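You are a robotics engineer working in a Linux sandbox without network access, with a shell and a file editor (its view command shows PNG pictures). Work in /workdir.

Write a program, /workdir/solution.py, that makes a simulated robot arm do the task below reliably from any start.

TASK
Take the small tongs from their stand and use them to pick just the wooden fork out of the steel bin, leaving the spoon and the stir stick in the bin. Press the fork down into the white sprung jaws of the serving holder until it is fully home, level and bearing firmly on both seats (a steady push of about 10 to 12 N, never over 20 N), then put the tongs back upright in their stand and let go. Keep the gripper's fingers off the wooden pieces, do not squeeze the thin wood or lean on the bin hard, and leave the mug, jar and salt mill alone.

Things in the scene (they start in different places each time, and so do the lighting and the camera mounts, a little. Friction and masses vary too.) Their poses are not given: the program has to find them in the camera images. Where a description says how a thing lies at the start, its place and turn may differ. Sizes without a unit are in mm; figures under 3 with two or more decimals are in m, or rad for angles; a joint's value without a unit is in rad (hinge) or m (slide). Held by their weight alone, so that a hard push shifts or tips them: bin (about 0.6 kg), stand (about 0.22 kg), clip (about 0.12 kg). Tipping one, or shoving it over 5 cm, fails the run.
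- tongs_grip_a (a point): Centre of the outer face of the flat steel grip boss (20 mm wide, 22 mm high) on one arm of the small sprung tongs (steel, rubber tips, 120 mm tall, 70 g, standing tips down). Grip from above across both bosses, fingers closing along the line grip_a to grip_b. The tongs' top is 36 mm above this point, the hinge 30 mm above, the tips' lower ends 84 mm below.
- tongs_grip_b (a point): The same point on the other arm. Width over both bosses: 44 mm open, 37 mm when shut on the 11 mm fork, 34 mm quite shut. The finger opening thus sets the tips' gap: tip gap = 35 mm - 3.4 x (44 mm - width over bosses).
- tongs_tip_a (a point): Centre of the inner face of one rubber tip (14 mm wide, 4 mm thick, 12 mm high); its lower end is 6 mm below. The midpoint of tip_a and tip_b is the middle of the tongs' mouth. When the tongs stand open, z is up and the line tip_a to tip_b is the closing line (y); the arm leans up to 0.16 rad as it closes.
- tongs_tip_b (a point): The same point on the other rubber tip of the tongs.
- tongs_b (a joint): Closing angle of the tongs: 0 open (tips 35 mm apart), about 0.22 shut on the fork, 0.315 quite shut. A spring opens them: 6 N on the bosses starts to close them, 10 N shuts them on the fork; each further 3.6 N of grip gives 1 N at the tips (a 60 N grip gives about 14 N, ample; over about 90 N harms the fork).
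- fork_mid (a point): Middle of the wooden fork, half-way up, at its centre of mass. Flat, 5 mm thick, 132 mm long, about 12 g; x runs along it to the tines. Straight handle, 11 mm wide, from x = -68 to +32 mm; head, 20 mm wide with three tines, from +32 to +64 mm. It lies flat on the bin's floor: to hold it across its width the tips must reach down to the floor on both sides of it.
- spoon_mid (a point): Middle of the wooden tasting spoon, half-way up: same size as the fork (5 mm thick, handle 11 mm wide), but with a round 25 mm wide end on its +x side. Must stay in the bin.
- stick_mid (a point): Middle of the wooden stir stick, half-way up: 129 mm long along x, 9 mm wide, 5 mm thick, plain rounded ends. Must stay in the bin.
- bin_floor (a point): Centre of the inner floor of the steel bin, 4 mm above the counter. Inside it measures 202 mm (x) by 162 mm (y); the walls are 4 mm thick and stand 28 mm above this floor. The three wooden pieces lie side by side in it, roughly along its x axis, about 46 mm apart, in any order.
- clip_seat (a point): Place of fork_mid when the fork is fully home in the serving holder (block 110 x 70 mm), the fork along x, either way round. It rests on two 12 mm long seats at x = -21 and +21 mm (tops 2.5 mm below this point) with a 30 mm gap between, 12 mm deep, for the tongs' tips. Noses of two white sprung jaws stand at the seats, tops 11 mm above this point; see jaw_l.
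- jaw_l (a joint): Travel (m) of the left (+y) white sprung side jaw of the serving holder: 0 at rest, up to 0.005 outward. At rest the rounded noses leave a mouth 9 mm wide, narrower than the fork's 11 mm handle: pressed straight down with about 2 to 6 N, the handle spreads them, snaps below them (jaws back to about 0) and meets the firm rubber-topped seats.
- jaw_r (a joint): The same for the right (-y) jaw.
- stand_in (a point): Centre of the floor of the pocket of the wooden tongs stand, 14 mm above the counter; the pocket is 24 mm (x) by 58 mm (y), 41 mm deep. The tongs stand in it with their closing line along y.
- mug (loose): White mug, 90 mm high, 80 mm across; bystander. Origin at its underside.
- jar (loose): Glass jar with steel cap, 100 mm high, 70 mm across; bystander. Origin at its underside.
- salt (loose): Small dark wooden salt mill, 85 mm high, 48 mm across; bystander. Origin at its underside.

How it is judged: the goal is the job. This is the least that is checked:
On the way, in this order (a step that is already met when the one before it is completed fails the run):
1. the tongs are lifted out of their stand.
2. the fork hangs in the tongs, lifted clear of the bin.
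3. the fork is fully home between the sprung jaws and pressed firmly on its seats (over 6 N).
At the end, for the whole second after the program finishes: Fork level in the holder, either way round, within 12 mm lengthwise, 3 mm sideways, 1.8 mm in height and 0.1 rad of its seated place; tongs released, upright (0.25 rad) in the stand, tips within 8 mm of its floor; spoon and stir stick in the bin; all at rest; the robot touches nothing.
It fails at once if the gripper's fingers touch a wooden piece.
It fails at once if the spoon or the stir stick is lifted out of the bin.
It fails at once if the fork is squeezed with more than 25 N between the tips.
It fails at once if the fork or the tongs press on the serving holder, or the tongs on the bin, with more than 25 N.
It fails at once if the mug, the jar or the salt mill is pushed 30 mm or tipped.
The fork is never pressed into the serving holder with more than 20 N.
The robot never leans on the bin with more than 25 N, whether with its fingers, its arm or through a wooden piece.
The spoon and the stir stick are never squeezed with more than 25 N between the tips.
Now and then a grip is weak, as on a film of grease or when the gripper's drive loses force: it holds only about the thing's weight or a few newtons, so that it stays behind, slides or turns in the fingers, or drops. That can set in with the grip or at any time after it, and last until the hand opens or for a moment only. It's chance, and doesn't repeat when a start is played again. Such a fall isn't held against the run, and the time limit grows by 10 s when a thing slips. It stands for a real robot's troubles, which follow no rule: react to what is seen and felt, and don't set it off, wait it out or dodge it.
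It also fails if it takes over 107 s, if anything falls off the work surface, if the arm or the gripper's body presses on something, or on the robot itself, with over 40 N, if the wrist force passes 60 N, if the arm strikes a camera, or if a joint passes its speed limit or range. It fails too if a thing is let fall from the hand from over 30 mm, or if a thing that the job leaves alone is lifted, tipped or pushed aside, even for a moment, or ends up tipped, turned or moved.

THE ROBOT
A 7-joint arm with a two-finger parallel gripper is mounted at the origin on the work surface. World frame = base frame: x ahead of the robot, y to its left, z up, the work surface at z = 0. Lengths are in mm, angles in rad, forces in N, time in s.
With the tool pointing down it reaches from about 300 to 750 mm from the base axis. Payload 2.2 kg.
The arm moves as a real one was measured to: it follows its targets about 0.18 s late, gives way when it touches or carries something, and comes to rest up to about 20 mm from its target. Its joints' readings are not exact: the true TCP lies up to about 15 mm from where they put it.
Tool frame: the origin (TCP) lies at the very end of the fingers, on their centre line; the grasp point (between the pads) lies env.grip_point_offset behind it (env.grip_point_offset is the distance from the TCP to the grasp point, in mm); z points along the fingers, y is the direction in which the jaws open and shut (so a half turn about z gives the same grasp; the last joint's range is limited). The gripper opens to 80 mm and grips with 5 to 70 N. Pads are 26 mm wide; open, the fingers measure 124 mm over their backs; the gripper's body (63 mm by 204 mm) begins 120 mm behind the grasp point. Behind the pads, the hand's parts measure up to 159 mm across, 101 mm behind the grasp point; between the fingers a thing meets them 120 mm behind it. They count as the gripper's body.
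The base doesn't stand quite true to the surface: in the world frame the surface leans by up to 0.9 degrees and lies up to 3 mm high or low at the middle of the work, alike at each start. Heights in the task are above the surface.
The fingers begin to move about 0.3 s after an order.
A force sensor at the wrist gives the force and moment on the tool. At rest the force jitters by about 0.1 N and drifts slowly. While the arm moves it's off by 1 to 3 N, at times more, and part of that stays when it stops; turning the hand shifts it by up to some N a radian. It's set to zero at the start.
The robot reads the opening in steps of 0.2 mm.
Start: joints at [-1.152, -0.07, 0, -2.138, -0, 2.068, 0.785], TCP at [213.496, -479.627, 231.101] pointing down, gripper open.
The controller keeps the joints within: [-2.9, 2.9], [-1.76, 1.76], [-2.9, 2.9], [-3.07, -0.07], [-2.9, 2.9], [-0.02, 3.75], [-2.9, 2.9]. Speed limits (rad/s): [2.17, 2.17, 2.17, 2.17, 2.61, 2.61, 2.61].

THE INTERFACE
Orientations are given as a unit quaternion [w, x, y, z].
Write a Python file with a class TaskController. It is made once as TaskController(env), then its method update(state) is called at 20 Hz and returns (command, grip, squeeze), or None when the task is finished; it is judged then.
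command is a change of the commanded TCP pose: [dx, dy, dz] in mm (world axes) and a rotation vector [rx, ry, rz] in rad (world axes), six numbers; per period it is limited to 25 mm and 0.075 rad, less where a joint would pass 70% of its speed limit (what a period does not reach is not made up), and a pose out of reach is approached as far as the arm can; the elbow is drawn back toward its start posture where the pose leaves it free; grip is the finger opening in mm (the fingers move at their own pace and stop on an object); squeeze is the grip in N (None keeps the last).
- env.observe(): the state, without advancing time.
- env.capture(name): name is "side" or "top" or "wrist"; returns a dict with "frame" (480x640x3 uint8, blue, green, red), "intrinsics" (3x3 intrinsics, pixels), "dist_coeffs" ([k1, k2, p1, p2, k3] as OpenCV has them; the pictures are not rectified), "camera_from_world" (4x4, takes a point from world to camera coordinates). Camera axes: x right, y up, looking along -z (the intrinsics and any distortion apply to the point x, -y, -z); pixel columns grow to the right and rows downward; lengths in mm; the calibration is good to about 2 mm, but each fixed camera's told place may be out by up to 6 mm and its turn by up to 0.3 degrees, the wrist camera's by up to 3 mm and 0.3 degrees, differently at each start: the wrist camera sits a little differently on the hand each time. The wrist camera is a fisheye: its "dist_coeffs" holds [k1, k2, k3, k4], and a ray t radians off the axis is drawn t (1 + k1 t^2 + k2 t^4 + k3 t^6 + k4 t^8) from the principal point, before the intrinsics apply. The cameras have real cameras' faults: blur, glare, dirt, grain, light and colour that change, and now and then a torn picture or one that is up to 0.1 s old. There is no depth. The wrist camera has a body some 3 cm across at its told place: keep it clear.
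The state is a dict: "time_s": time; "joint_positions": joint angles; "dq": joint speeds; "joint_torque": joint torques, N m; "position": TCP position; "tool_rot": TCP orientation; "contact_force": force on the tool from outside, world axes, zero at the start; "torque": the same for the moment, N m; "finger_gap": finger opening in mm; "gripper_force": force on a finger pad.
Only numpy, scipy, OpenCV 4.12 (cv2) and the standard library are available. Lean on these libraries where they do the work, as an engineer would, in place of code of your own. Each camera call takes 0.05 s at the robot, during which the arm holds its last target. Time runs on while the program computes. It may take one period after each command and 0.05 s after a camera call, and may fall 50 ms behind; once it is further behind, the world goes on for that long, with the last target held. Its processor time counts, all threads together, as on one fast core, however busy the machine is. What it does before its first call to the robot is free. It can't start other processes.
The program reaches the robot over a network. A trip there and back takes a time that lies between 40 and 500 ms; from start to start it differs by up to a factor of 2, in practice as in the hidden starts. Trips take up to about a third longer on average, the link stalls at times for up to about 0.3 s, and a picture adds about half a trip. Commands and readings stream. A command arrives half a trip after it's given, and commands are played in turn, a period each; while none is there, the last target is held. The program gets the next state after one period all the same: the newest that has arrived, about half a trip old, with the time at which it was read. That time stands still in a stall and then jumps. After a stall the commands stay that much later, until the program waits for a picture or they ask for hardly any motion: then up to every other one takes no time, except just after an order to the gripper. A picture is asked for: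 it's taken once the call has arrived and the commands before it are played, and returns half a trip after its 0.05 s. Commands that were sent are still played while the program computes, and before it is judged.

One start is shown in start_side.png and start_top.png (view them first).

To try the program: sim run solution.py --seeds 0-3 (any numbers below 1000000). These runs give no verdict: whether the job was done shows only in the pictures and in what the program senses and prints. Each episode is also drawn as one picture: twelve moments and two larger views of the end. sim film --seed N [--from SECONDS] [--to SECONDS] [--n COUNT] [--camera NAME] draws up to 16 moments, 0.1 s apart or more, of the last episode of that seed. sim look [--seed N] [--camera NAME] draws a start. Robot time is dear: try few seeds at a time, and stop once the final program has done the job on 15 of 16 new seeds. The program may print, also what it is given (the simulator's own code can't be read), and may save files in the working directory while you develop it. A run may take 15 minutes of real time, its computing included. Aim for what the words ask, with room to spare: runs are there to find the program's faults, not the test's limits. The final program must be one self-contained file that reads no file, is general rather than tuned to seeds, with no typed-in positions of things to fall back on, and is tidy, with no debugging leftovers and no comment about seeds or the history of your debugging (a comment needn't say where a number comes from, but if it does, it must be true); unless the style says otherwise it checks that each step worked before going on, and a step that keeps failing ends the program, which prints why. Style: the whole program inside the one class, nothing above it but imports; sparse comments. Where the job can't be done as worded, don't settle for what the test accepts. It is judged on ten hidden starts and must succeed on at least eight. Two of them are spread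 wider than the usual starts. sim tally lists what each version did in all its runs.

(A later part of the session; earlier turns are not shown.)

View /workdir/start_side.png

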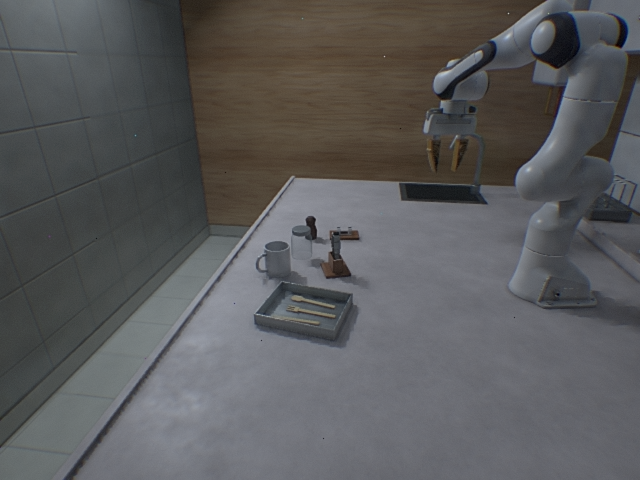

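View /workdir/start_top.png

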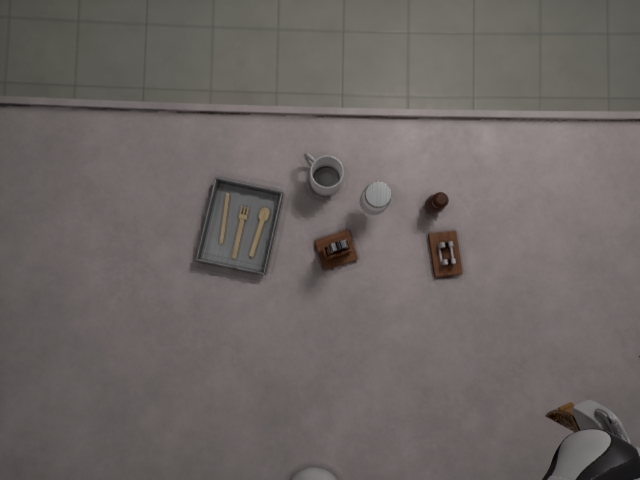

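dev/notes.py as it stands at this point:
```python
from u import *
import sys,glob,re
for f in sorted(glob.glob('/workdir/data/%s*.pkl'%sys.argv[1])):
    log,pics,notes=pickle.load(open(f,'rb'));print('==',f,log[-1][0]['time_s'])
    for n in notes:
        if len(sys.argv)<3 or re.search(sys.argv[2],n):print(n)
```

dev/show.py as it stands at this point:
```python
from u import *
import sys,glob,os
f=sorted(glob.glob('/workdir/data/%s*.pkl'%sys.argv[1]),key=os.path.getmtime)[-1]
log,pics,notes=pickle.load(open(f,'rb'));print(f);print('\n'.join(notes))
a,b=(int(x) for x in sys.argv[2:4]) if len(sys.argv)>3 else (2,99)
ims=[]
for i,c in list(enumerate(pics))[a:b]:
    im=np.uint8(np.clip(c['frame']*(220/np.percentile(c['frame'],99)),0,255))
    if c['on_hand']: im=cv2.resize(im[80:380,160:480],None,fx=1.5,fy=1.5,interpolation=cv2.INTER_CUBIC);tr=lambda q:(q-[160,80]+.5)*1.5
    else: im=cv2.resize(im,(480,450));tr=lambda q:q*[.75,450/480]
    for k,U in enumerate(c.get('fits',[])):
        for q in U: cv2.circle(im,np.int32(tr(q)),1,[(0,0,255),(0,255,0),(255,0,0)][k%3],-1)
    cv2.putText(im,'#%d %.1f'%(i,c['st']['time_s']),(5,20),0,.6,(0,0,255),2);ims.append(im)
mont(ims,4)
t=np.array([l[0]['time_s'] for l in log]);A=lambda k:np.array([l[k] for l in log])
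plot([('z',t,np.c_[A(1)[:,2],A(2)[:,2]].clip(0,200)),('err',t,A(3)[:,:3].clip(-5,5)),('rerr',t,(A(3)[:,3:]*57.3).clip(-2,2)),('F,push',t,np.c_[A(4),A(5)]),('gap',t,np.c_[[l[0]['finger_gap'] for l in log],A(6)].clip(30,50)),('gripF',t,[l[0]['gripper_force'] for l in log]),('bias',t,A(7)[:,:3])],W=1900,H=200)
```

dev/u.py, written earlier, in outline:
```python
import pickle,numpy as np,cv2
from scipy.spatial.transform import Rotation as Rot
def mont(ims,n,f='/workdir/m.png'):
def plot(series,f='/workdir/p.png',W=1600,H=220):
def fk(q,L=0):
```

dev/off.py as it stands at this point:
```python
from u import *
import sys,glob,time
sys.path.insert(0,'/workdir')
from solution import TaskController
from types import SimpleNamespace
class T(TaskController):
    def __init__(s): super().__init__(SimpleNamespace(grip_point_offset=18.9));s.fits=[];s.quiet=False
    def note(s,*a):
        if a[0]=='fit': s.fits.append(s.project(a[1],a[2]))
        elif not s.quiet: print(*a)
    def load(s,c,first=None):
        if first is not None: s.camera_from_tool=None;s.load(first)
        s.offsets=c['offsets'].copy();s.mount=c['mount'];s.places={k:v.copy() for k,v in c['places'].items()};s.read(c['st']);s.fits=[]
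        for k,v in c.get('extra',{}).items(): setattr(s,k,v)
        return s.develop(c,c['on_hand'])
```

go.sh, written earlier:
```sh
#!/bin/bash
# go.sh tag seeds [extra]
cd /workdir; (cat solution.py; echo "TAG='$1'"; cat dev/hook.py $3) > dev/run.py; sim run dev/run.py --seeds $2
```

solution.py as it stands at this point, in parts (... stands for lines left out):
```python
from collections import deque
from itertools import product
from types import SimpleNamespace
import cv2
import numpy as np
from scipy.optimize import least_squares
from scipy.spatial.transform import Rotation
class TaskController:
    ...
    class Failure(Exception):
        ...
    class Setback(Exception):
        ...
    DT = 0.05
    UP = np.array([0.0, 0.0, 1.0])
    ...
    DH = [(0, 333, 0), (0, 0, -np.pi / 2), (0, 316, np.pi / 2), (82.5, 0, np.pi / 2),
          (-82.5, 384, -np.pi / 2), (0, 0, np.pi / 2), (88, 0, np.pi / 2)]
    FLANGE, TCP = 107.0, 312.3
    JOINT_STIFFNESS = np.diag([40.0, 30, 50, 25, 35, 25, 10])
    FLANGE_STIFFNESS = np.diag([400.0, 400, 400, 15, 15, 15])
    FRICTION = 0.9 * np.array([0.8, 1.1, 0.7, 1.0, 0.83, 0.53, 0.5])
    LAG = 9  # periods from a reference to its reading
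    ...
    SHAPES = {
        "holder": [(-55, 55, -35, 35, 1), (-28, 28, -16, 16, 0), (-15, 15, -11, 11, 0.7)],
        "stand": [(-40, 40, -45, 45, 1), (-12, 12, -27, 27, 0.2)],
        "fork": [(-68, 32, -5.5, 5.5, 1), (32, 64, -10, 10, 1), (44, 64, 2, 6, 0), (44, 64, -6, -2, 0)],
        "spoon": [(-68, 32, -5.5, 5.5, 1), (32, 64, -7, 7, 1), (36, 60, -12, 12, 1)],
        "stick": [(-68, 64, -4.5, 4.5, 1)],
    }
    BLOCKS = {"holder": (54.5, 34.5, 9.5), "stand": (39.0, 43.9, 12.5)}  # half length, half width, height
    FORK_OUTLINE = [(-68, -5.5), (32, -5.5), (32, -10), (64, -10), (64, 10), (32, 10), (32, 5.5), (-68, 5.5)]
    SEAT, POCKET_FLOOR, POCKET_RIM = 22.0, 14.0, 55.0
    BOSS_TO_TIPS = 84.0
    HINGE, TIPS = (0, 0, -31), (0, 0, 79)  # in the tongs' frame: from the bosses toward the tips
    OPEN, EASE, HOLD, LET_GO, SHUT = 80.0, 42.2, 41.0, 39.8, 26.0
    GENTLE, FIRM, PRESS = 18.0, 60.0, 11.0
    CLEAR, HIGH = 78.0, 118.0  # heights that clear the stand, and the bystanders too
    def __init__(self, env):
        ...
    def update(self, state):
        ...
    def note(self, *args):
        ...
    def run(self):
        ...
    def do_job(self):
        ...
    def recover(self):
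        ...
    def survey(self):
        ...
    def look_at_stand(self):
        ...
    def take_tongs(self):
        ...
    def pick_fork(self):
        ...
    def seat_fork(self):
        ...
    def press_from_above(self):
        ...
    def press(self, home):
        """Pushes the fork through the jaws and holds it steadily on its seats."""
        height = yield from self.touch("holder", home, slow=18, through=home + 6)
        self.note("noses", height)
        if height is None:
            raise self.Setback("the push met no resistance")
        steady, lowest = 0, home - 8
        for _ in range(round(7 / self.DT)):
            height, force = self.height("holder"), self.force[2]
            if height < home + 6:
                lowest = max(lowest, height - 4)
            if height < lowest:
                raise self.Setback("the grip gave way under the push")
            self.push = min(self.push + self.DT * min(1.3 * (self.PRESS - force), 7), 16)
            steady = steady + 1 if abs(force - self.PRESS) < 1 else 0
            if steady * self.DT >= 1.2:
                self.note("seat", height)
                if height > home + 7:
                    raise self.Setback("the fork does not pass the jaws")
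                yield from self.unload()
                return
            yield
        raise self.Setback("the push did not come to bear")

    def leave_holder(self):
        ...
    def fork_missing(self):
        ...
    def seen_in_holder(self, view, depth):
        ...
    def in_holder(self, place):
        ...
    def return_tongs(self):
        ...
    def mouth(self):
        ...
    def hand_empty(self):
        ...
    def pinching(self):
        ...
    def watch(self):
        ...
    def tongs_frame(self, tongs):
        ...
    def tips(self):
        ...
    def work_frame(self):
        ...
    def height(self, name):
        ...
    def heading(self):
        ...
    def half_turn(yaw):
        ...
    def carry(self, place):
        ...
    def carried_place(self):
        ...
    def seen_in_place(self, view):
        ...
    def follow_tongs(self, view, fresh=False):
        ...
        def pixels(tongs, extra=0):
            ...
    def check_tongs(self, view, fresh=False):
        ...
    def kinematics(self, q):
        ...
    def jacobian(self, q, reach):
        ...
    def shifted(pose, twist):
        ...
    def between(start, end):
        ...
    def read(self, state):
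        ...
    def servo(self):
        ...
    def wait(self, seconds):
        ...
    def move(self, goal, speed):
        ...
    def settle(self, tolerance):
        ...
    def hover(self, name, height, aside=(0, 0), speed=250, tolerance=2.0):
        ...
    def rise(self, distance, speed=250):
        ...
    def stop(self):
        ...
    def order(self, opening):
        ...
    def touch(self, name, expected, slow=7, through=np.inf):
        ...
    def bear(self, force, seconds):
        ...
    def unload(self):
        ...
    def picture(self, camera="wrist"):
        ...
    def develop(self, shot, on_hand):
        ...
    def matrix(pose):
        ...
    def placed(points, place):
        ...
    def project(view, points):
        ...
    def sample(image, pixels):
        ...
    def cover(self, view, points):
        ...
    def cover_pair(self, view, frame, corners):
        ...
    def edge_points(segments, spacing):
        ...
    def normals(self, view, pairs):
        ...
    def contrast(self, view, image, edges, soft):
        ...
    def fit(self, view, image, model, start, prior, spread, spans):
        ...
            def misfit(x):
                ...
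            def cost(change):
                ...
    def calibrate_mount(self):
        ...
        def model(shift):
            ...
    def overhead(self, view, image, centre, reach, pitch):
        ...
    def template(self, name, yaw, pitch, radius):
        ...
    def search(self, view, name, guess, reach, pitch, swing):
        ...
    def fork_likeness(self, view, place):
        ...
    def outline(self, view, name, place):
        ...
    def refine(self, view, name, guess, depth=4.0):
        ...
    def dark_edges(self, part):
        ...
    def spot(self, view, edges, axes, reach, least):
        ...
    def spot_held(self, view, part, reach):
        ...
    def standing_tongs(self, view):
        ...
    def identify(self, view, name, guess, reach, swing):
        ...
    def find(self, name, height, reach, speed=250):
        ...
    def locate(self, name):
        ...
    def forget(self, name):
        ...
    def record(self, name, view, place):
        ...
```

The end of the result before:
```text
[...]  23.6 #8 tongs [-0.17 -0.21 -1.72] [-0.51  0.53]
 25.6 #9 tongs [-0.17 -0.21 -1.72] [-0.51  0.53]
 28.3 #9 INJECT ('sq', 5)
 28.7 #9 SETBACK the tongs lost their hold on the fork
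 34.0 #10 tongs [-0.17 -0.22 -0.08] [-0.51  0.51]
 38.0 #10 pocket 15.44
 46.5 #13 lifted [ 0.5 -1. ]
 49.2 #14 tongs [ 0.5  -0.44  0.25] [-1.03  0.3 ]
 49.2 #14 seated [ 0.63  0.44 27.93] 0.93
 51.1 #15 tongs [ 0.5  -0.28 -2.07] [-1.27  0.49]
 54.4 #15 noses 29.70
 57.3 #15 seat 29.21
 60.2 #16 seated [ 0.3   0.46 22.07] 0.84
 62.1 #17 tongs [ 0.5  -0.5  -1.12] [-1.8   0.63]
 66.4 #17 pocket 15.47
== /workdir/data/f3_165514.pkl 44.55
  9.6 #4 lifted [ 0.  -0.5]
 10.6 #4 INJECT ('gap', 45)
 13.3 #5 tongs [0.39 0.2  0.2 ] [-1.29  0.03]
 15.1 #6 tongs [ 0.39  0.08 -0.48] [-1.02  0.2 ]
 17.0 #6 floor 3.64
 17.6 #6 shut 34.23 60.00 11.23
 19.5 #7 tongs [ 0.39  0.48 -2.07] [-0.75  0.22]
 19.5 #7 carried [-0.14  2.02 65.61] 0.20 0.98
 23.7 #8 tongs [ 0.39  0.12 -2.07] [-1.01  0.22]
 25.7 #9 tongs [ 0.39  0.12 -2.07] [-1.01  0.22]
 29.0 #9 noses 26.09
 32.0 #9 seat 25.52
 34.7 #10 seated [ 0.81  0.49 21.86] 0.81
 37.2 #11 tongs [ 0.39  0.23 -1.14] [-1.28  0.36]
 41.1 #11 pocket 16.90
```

```bash
cd /workdir; python3 - <<'E'
exec(open('dev/ed.py').read())
sub('''            if height < home + 6:
                lowest''','''            if height < home + 6 and force > 3:
                lowest''')
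sub('''            self.push = min(self.push + self.DT''','''            self.ref = np.r_[self.ref[0][:2], min(self.ref[0][2], self.pose[0][2] + 1)], self.ref[1]
            self.push = min(self.push + self.DT''')
save()
E
dev/go.sh e 200-211 | grep -v drawn; cd dev; python3 notes.py e_ 'floor|carried|seat|pocket|SETB|FAIL|Trace'
```

```text
seed 200: ran (48.17 s, 0.57 s of it while the program computed)
  peaks (forces smoothed over 0.04 s; joint_speed as a share of its limit): {'wrist_N': 10.5, 'joint_speed': 0.39}
  printed:
    Done: the fork is home and the tongs stand in their stand.
    data/e_182112.pkl
seed 201: ran (47.58 s, 0.47 s of it while the program computed)
  peaks (forces smoothed over 0.04 s; joint_speed as a share of its limit): {'wrist_N': 10.39, 'joint_speed': 0.29}
  printed:
    Done: the fork is home and the tongs stand in their stand.
    data/e_177766.pkl
seed 202: ran (86.68 s, 0.58 s of it while the program computed)
  peaks (forces smoothed over 0.04 s; joint_speed as a share of its limit): {'wrist_N': 10.59, 'joint_speed': 0.44}
  printed:
    At 25 s the tongs have slipped in the fingers.
    Done: the fork is home and the tongs stand in their stand.
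    data/e_162923.pkl
seed 203: ran (48.08 s, 0.49 s of it while the program computed)
  peaks (forces smoothed over 0.04 s; joint_speed as a share of its limit): {'wrist_N': 10.73, 'joint_speed': 0.31}
  printed:
    Done: the fork is home and the tongs stand in their stand.
    data/e_183721.pkl
seed 204: ran (49.57 s, 0.48 s of it while the program computed)
  peaks (forces smoothed over 0.04 s; joint_speed as a share of its limit): {'wrist_N': 10.09, 'joint_speed': 0.26}
  printed:
    Done: the fork is home and the tongs stand in their stand.
    data/e_166063.pkl
seed 205: ran (47.88 s, 0.6 s of it while the program computed)
  peaks (forces smoothed over 0.04 s; joint_speed as a share of its limit): {'wrist_N': 10.29, 'joint_speed': 0.26}
  printed:
    Done: the fork is home and the tongs stand in their stand.
    data/e_169985.pkl
seed 206: ran (50.41 s, 0.42 s of it while the program computed)
  peaks (forces smoothed over 0.04 s; joint_speed as a share of its limit): {'wrist_N': 10.82, 'joint_speed': 0.26}
  printed:
    Done: the fork is home and the tongs stand in their stand.
    data/e_190003.pkl
seed 207: ran (50.25 s, 0.58 s of it while the program computed)
  peaks (forces smoothed over 0.04 s; joint_speed as a share of its limit): {'wrist_N': 10.55, 'joint_speed': 0.31}
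  printed:
    Done: the fork is home and the tongs stand in their stand.
    data/e_166622.pkl
seed 208: ran (48.53 s, 0.44 s of it while the program computed)
  peaks (forces smoothed over 0.04 s; joint_speed as a share of its limit): {'wrist_N': 10.54, 'joint_speed': 0.32}
  printed:
    Done: the fork is home and the tongs stand in their stand.
    data/e_178877.pkl
seed 209: ran (45.54 s, 0.52 s of it while the program computed)
  peaks (forces smoothed over 0.04 s; joint_speed as a share of its limit): {'wrist_N': 10.45, 'joint_speed': 0.39}
  printed:
    Done: the fork is home and the tongs stand in their stand.
    data/e_163369.pkl
seed 210: ran (47.66 s, 0.42 s of it while the program computed)
  peaks (forces smoothed over 0.04 s; joint_speed as a share of its limit): {'wrist_N': 10.48, 'joint_speed': 0.28}
  printed:
    Done: the fork is home and the tongs stand in their stand.
    data/e_185402.pkl
seed 211: ran (48.93 s, 0.53 s of it while the program computed)
  peaks (forces smoothed over 0.04 s; joint_speed as a share of its limit): {'wrist_N': 10.33, 'joint_speed': 0.3}
  printed:
    Done: the fork is home and the tongs stand in their stand.
    data/e_199408.pkl
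12 run
== /workdir/data/e_162923.pkl 85.2083
 17.0 #6 floor 1.36
 19.5 #7 carried [-1.34 -0.39 65.58] 0.03 0.85
 25.5 #9 SETBACK the tongs have slipped in the fingers
 42.3 #10 pocket 17.81
 57.7 #15 floor -0.90
 60.6 #16 carried [-2.27 -0.32 65.89] 0.04 0.88
 72.6 #18 seat 23.59
 75.3 #19 seated [ 0.01 -0.14 22.14] 0.71
 81.7 #20 pocket 15.22
== /workdir/data/e_163369.pkl 44.1
 17.1 #6 floor 0.87
 19.8 #7 carried [-0.85  1.3  65.07] 0.33 0.95
 31.8 #9 seat 26.83
 34.5 #10 seated [ 0.55  0.48 22.02] 0.68
 40.9 #11 pocket 16.96
== /workdir/data/e_166063.pkl 48.0667
 19.2 #6 floor 1.09
 21.8 #7 carried [ 0.28  0.9  66.05] 0.01 0.95
 34.8 #9 seat 23.89
 37.5 #10 seated [ 0.32  0.44 22.13] 0.55
 44.5 #11 pocket 15.78
== /workdir/data/e_166622.pkl 48.8
 20.8 #7 floor -0.51
 23.4 #8 carried [ 0.14  0.75 65.2 ] 0.01 0.97
 36.2 #10 seat 24.73
 39.1 #11 seated [ 0.55  0.69 21.91] 0.46
 45.5 #12 pocket 17.40
== /workdir/data/e_169985.pkl 46.4
 18.7 #6 floor 0.03
 21.4 #7 carried [-1.11  1.15 66.35] -0.01 0.98
 33.4 #9 seat 24.53
 36.2 #10 seated [-0.45  0.25 22.32] 0.77
 43.0 #11 pocket 17.02
== /workdir/data/e_177766.pkl 46.1
 18.2 #6 floor -1.70
 21.1 #7 carried [-1.38  0.66 66.68] 360.32 0.93
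 33.4 #9 seat 20.97
 36.2 #10 seated [-0.44  0.12 22.08] 0.49
 42.7 #11 pocket 13.85
== /workdir/data/e_178877.pkl 46.9667
 18.8 #6 floor -0.27
 21.7 #7 carried [-1.67 -0.84 65.49] 0.20 0.96
 33.2 #9 seat 22.87
 36.4 #10 seated [-1.02  0.27 22.05] 0.76
 43.2 #11 pocket 15.57
== /workdir/data/e_182112.pkl 46.7
 18.7 #6 floor 0.03
 21.3 #7 carried [-0.29  1.1  65.17] 0.13 0.95
 33.8 #9 seat 25.18
 36.5 #10 seated [-0.31  0.19 22.31] 0.80
 43.3 #11 pocket 15.94
== /workdir/data/e_183721.pkl 46.5333
 17.9 #6 floor 0.99
 21.0 #7 carried [-0.13  0.77 65.84] -0.08 1.00
 32.9 #9 seat 22.41
 35.8 #10 seated [ 0.79  0.27 21.98] 0.51
 42.4 #11 pocket 14.63
== /workdir/data/e_185402.pkl 46.1083
 17.9 #6 floor -0.88
 20.8 #7 carried [-1.31  1.36 65.77] 0.09 1.00
 32.7 #9 seat 23.27
 35.7 #10 seated [-0.49  0.45 22.03] 0.74
 42.3 #11 pocket 14.32
== /workdir/data/e_190003.pkl 48.85
 20.0 #6 floor -1.61
 22.8 #7 carried [-0.94  0.78 65.59] -0.11 0.89
 35.6 #9 seat 23.04
 38.6 #10 seated [-1.35 -0.22 21.6 ] 0.48
 45.2 #11 pocket 15.17
== /workdir/data/e_199408.pkl 47.4083
 17.9 #6 floor 5.53
 20.6 #7 carried [-0.91  1.85 65.03] 0.17 0.87
 33.5 #9 seat 24.81
 36.4 #10 seated [ 1.28  0.13 21.96] 0.39
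 43.3 #11 pocket 16.33
```

```bash
cd /workdir/dev; python3 show.py e_162923 7 11 | sed -n '/#7/,/#11/p'; python3 - <<'E'
from u import *
import glob
ims=[]
for f in sorted(glob.glob('../data/e_*')):
    log,pics,notes=pickle.load(open(f,'rb'));i=int([n for n in notes if 'seated' in n][-1].split('#')[1].split()[0]);c=pics[i]
    z=zoom(c,315,240,110,2)
    for U in c['fits'][1:]:
        pass
    ims.append(z)
    sp=[n.split('spot')[1] for n in notes if ' spot [' in n];print(f,min(float(x.split()[-2]) for x in sp),max(float(x.split()[-1]) for x in sp),[n for n in notes if 'head' in n][0],[n[-4:] for n in notes if 'locate' in n])
mont(ims,4,'../p2.png')
E
```

View /workdir/m.png

View /workdir/p2.png

```text
 19.5 #7 spot [-1.  0.] 0.22 0.06
 19.5 #7 spot [0. 0.] 0.18 0.15
 19.5 #7 spots [-1.  0.] [0. 0.]
 19.5 #7 tongs [-0.93 -0.16 -1.82] [-0.49  0.77]
 19.5 #7 carried [-1.34 -0.39 65.58] 0.03 0.85
 23.8 #8 search holder [ 548.   -340.      0.     -0.09] 0.81
 23.8 #8 share 1.00
 23.8 #8 offsets [  0.13   4.49 -10.97   4.82  13.47  -2.21  -6.7 ] [ 550.73 -339.9     0.17   -0.12]
 23.8 #8 spot [0. 0.] 0.28 0.10
 23.8 #8 spot [-0.5  0. ] 0.21 0.15
 23.8 #8 spots [0. 0.] [-0.5  0. ]
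 23.8 #8 tongs [-0.93 -0.15 -2.08] [-0.49  0.47]
 25.5 #9 locate holder [ 550.85 -338.42    0.15   -0.12] 1.00 [ 0.11  1.48 -0.02  0.  ]
 25.5 #9 offsets [ -0.14  -0.65 -10.68  -0.9   19.64  -5.06 -10.26] [ 549.43 -335.32    0.74   -0.12]
 25.5 #9 spot [0.5 0. ] 0.28 0.11
 25.5 #9 spot [23.  0.] 0.29 0.20
 25.5 #9 spots [0.5 0. ] [23.  0.]
 25.5 #9 tongs [-0.9  -0.57 10.43] [-0.68 15.6 ]
 25.5 #9 SETBACK the tongs have slipped in the fingers
 38.4 #10 locate stand [535.26 -85.97  -2.86  -0.29] 0.98 [-1.74 -2.01 -2.65  0.  ]
 38.4 #10 offsets [ -0.08  -6.74  -2.9   -4.16  27.83  -3.72 -12.8 ] [537.82 -78.06   1.14  -0.28]
 38.4 #10 spot [0. 4.] 0.17 0.14
 38.4 #10 spot [-23.5   0. ] 0.29 0.14
 38.4 #10 spots [0. 4.] [-23.5   0. ]
 38.4 #10 tongs [-0.92  2.43 -1.23] [1.38 0.55]
 42.3 #10 pocket 17.81
 44.6 #11 locate stand [539.19 -75.34   1.75  -0.29] 0.98 [ 1.38  2.72  0.61 -0.  ]
../data/e_162923.pkl 0.17 0.23  13.3 #5 head [579.27 124.9    2.79   0.17] [0.93 0.83 0.55] ['.  ]', '.  ]', '.  ]', '.  ]', '.  ]', '.  ]', '.  ]', '.  ]', '.  ]', '.  ]']
../data/e_163369.pkl 0.32 0.34  13.3 #5 head [516.56 215.36   2.4   -0.35] [0.93 0.77 0.57] ['.01]', '.  ]', '.  ]', '.  ]', '.  ]']
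../data/e_166063.pkl 0.36 0.29  14.3 #5 head [548.45 293.8    2.04  -0.25] [0.92 0.79 0.54] ['.  ]', '.  ]', '.  ]', '.  ]', '.  ]']
../data/e_166622.pkl 0.27 0.34  14.6 #5 head [519.22 311.61  -9.79   6.25] [0.52 0.65 0.92] ['.  ]', '.01]', '.  ]', '.  ]', '.  ]']
../data/e_169985.pkl 0.3 0.31  14.1 #5 head [531.55 133.46  -5.63  -0.2 ] [0.73 0.91 0.54] ['.  ]', '.  ]', '.  ]', '.  ]', '.  ]']
../data/e_177766.pkl 0.25 0.26  13.6 #5 head [590.37 130.79   1.96   6.32] [0.91 0.83 0.55] ['.  ]', '.01]', '.  ]', '.  ]', '.  ]']
../data/e_178877.pkl 0.24 0.27  14.3 #5 head [591.85  96.24   3.36   0.1 ] [0.93 0.81 0.56] ['.01]', '.  ]', '.  ]', '.  ]', '.  ]']
../data/e_182112.pkl 0.25 0.28  14.1 #5 head [567.9  282.38   2.84  -0.25] [0.92 0.82 0.57] ['.  ]', '.  ]', '.  ]', '.  ]', '.  ]']
../data/e_183721.pkl 0.19 0.32  13.4 #5 head [631.31 141.38   0.09  -0.21] [0.91 0.83 0.57] ['.  ]', '.  ]', '.  ]', '.  ]', '.  ]']
../data/e_185402.pkl 0.28 0.31  13.2 #5 head [606.26 143.07   2.58   0.04] [0.93 0.8  0.53] ['.01]', '.  ]', '.  ]', '.  ]', '.  ]']
../data/e_190003.pkl 0.35 0.3  14.4 #5 head [613.47 291.73   1.15  -0.04] [0.89 0.79 0.54] ['.  ]', '.  ]', '.  ]', '.  ]', '.  ]']
../data/e_199408.pkl 0.32 0.29  14.0 #5 head [642.04 223.13  -1.37   0.08] [0.91 0.83 0.55] ['.  ]', '.01]', '.  ]', '.01]', '.  ]']
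```

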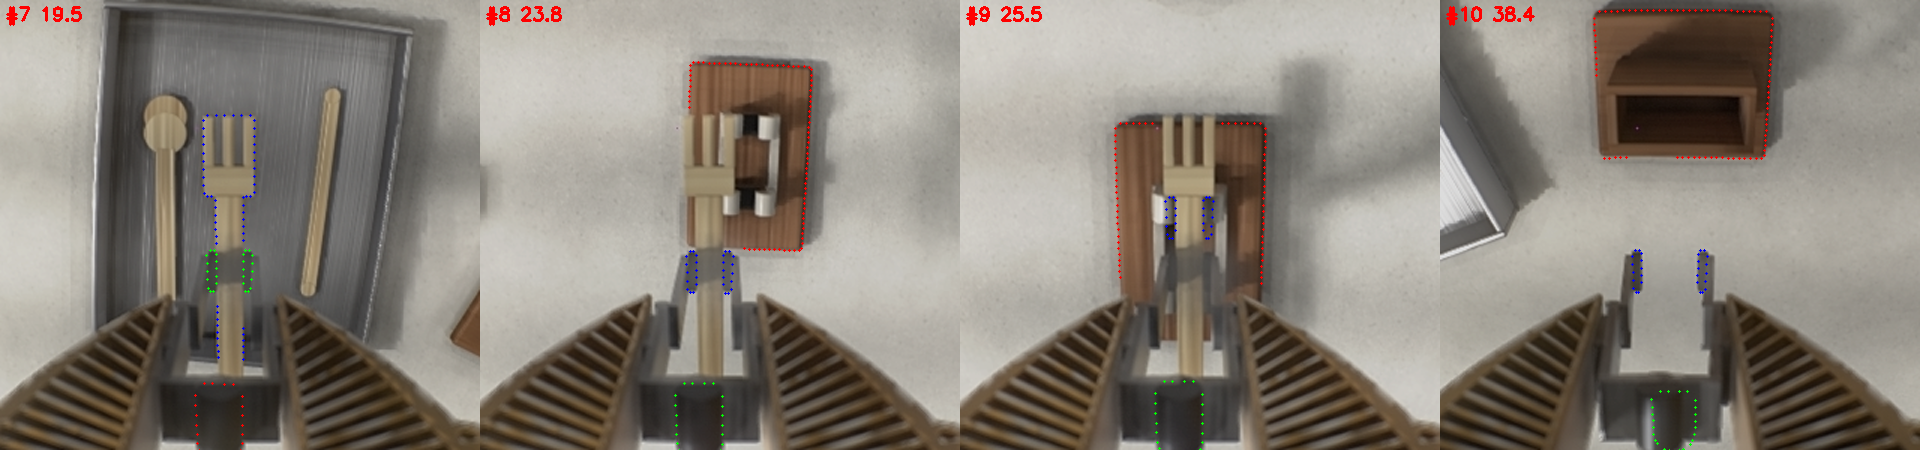

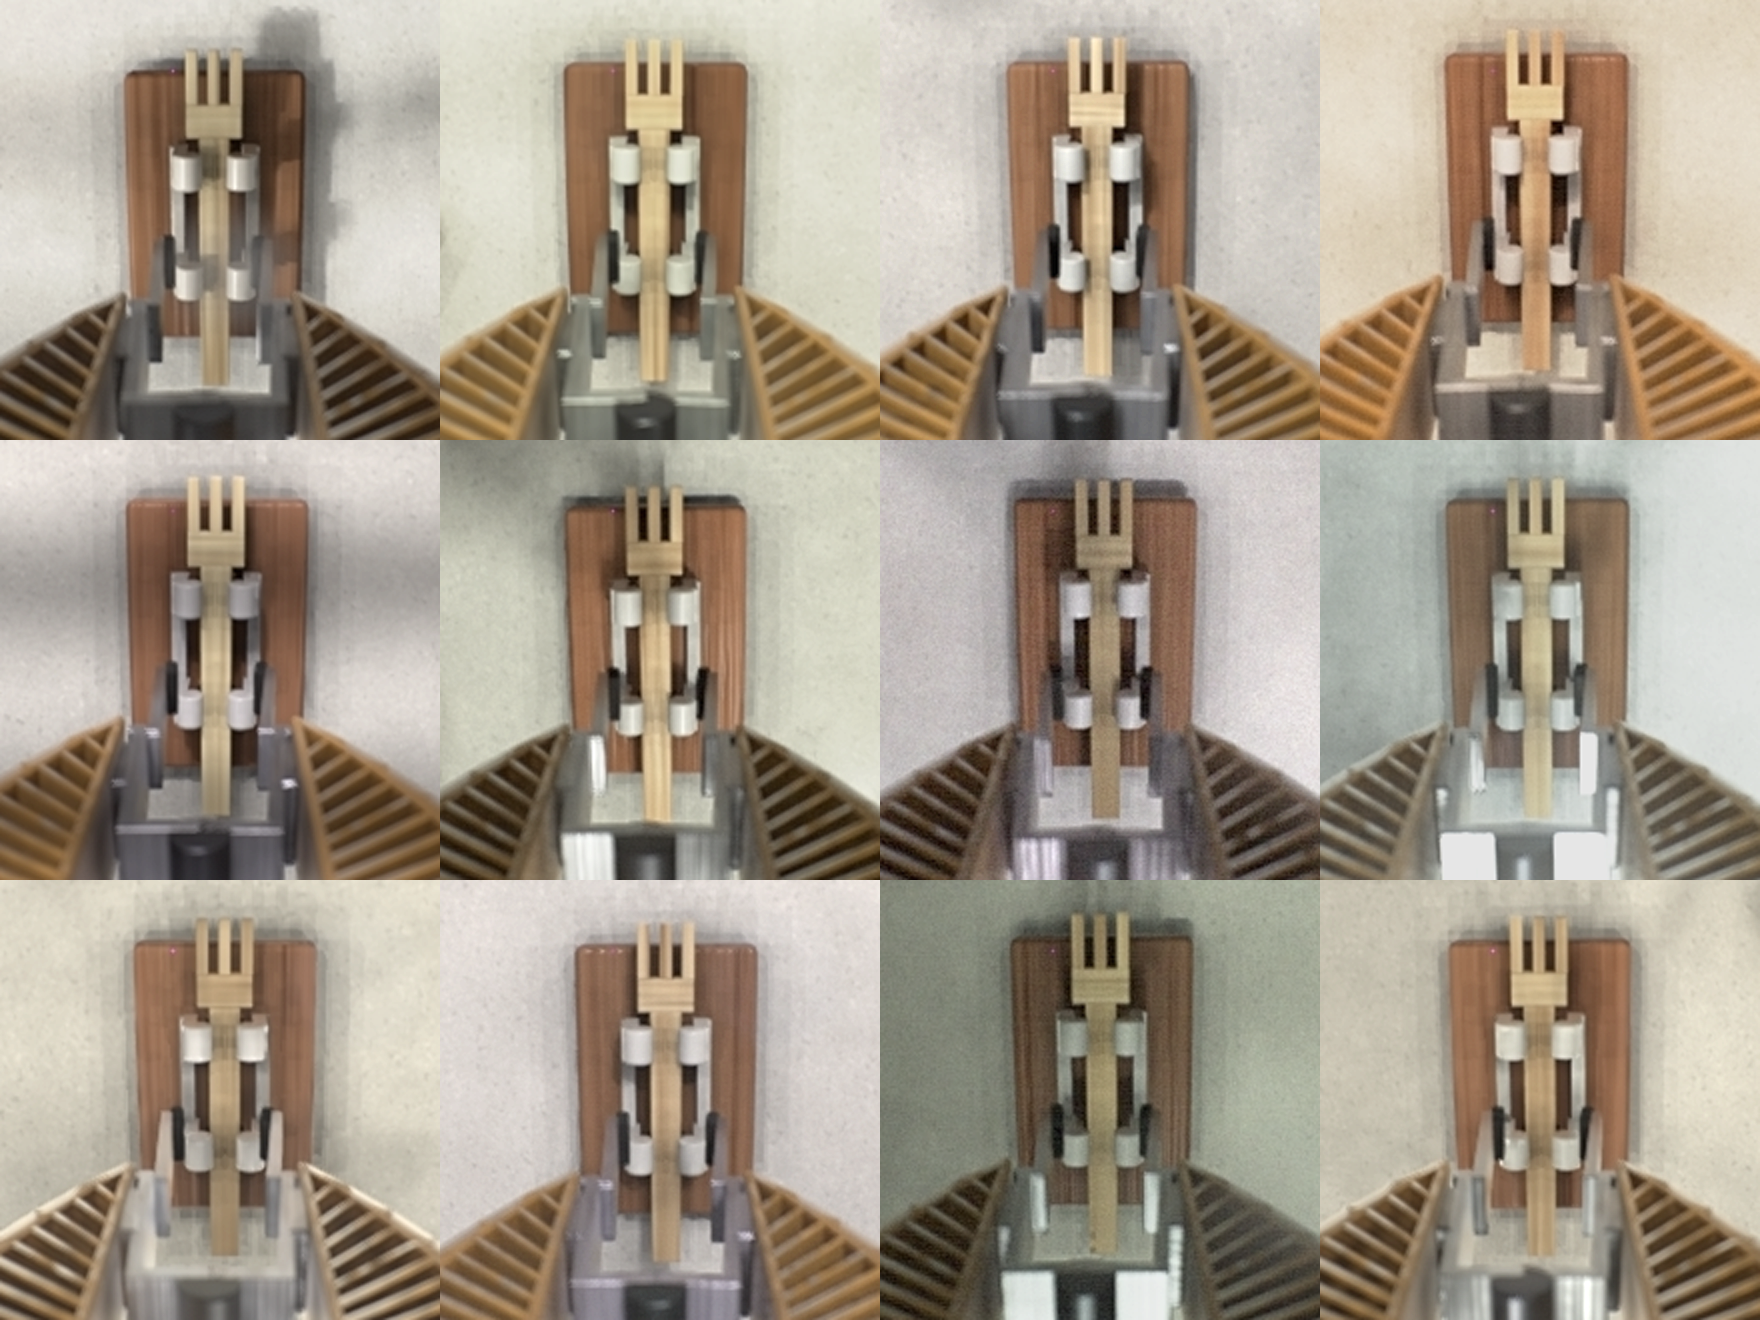

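```bash
cd /workdir/dev; python3 show.py e_166622 5 7 | sed -n '/#5/,/#7/p'; cat > t3.py <<'E'
from off import *
s=T();s.quiet=True
for f in sorted(glob.glob('../data/[ec]_*')):
    log,pics,notes=pickle.load(open(f,'rb'));L=[n for n in notes if 'seated' in n]
    if not L: continue
    i=int(L[-1].split('#')[1].split()[0]);v=s.load(pics[i],pics[0]);h,_=s.refine(v,'holder',s.places['holder'],.5);o=[]
    for x in (-21,21): s.cover(v,s.placed(np.array([(x+a,b,z) for a in(-6,6) for b in(-10,10) for z in (24,34)]),h))
    y=v.yellow.copy()
    for k in (0,.05,.12):
        v.yellow=y+k*v.light
        r=sorted((s.refine(v,'fork',h+[0,0,22,t],1.) for t in (0,np.pi)),key=lambda r:-r[1]);o+=[r[0][1],r[1][1]]
    print(f,np.array(o),round(s.fork_likeness(v,r[0][0]),2))
E
python3 t3.py
```

View /workdir/m.png

```text
 14.6 #5 search fork [522. 357.   0.   0.] 0.88
 14.6 #5 share 0.52
 14.6 #5 share 0.34
 14.6 #5 search fork [514.   313.     0.     3.14] 0.82
 14.6 #5 share 0.55
 14.6 #5 share 0.60
 14.6 #5 head [519.22 311.61  -9.79   6.25] [0.52 0.65 0.92]
 14.6 #5 search fork [514. 265.   0.   0.] 0.81
 14.6 #5 share 0.59
 14.6 #5 head [512.43 261.41  -8.26   0.03] [0.7  0.91 0.54]
 14.6 #5 share 0.31
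 14.6 #5 search fork [472.   237.     0.     3.14] 0.63
 14.6 #5 share 0.31
 14.6 #5 share 0.28
 16.2 #6 search fork [522. 357.   0.   0.] 0.87
 16.2 #6 share 0.69
 16.2 #6 head [521.54 358.13   5.92  -0.04] [0.91 0.81 0.58]
 16.2 #6 offsets [  0.07   4.56 -11.55   3.81  10.22   0.05  -4.97] [520.04 356.88   3.05  -0.04]
 16.2 #6 spot [-1.  0.] 0.32 0.15
 16.2 #6 spot [1. 0.] 0.36 0.18
 16.2 #6 spots [-1.  0.] [1. 0.]
 16.2 #6 tongs [-0.34  0.01 -0.18] [0.   1.02]
 18.5 #7 locate fork [520.54 357.06   7.54  -0.04] 0.64 [0.5  0.18 4.48 0.01]
../data/c_165514.pkl [0.97 0.46 0.9  0.52 0.82 0.52] 0.23
../data/c_166549.pkl [0.56 0.38 0.98 0.38 0.95 0.39] 0.23
../data/c_170194.pkl [0.87 0.48 0.91 0.46 0.9  0.43] 0.25
../data/c_182164.pkl [0.89 0.33 1.   0.44 0.95 0.41] 0.24
../data/c_193309.pkl [0.94 0.4  0.95 0.4  0.94 0.4 ] 0.21
../data/c_198290.pkl [0.91 0.39 0.94 0.4  0.97 0.4 ] 0.22
../data/e_162923.pkl [0.82 0.32 0.97 0.4  0.96 0.38] 0.2
../data/e_163369.pkl [0.62 0.39 0.97 0.44 0.94 0.44] 0.23
../data/e_166063.pkl [0.75 0.55 0.99 0.34 0.97 0.44] 0.23
../data/e_166622.pkl [0.44 0.43 0.91 0.47 0.93 0.47] 0.24
../data/e_169985.pkl [0.83 0.43 0.95 0.44 0.94 0.41] 0.18
../data/e_177766.pkl [0.42 0.29 0.67 0.32 0.97 0.37] 0.23
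../data/e_178877.pkl [0.86 0.38 0.95 0.46 0.8  0.51] 0.25
../data/e_182112.pkl [0.78 0.27 0.97 0.35 0.95 0.35] 0.22
../data/e_183721.pkl [0.56 0.47 0.88 0.48 0.93 0.49] 0.23
../data/e_185402.pkl [0.8  0.39 0.96 0.37 0.88 0.39] 0.28
../data/e_190003.pkl [0.32 0.31 0.55 0.42 0.94 0.46] 0.21
../data/e_199408.pkl [0.41 0.35 0.75 0.53 0.93 0.45] 0.24
```

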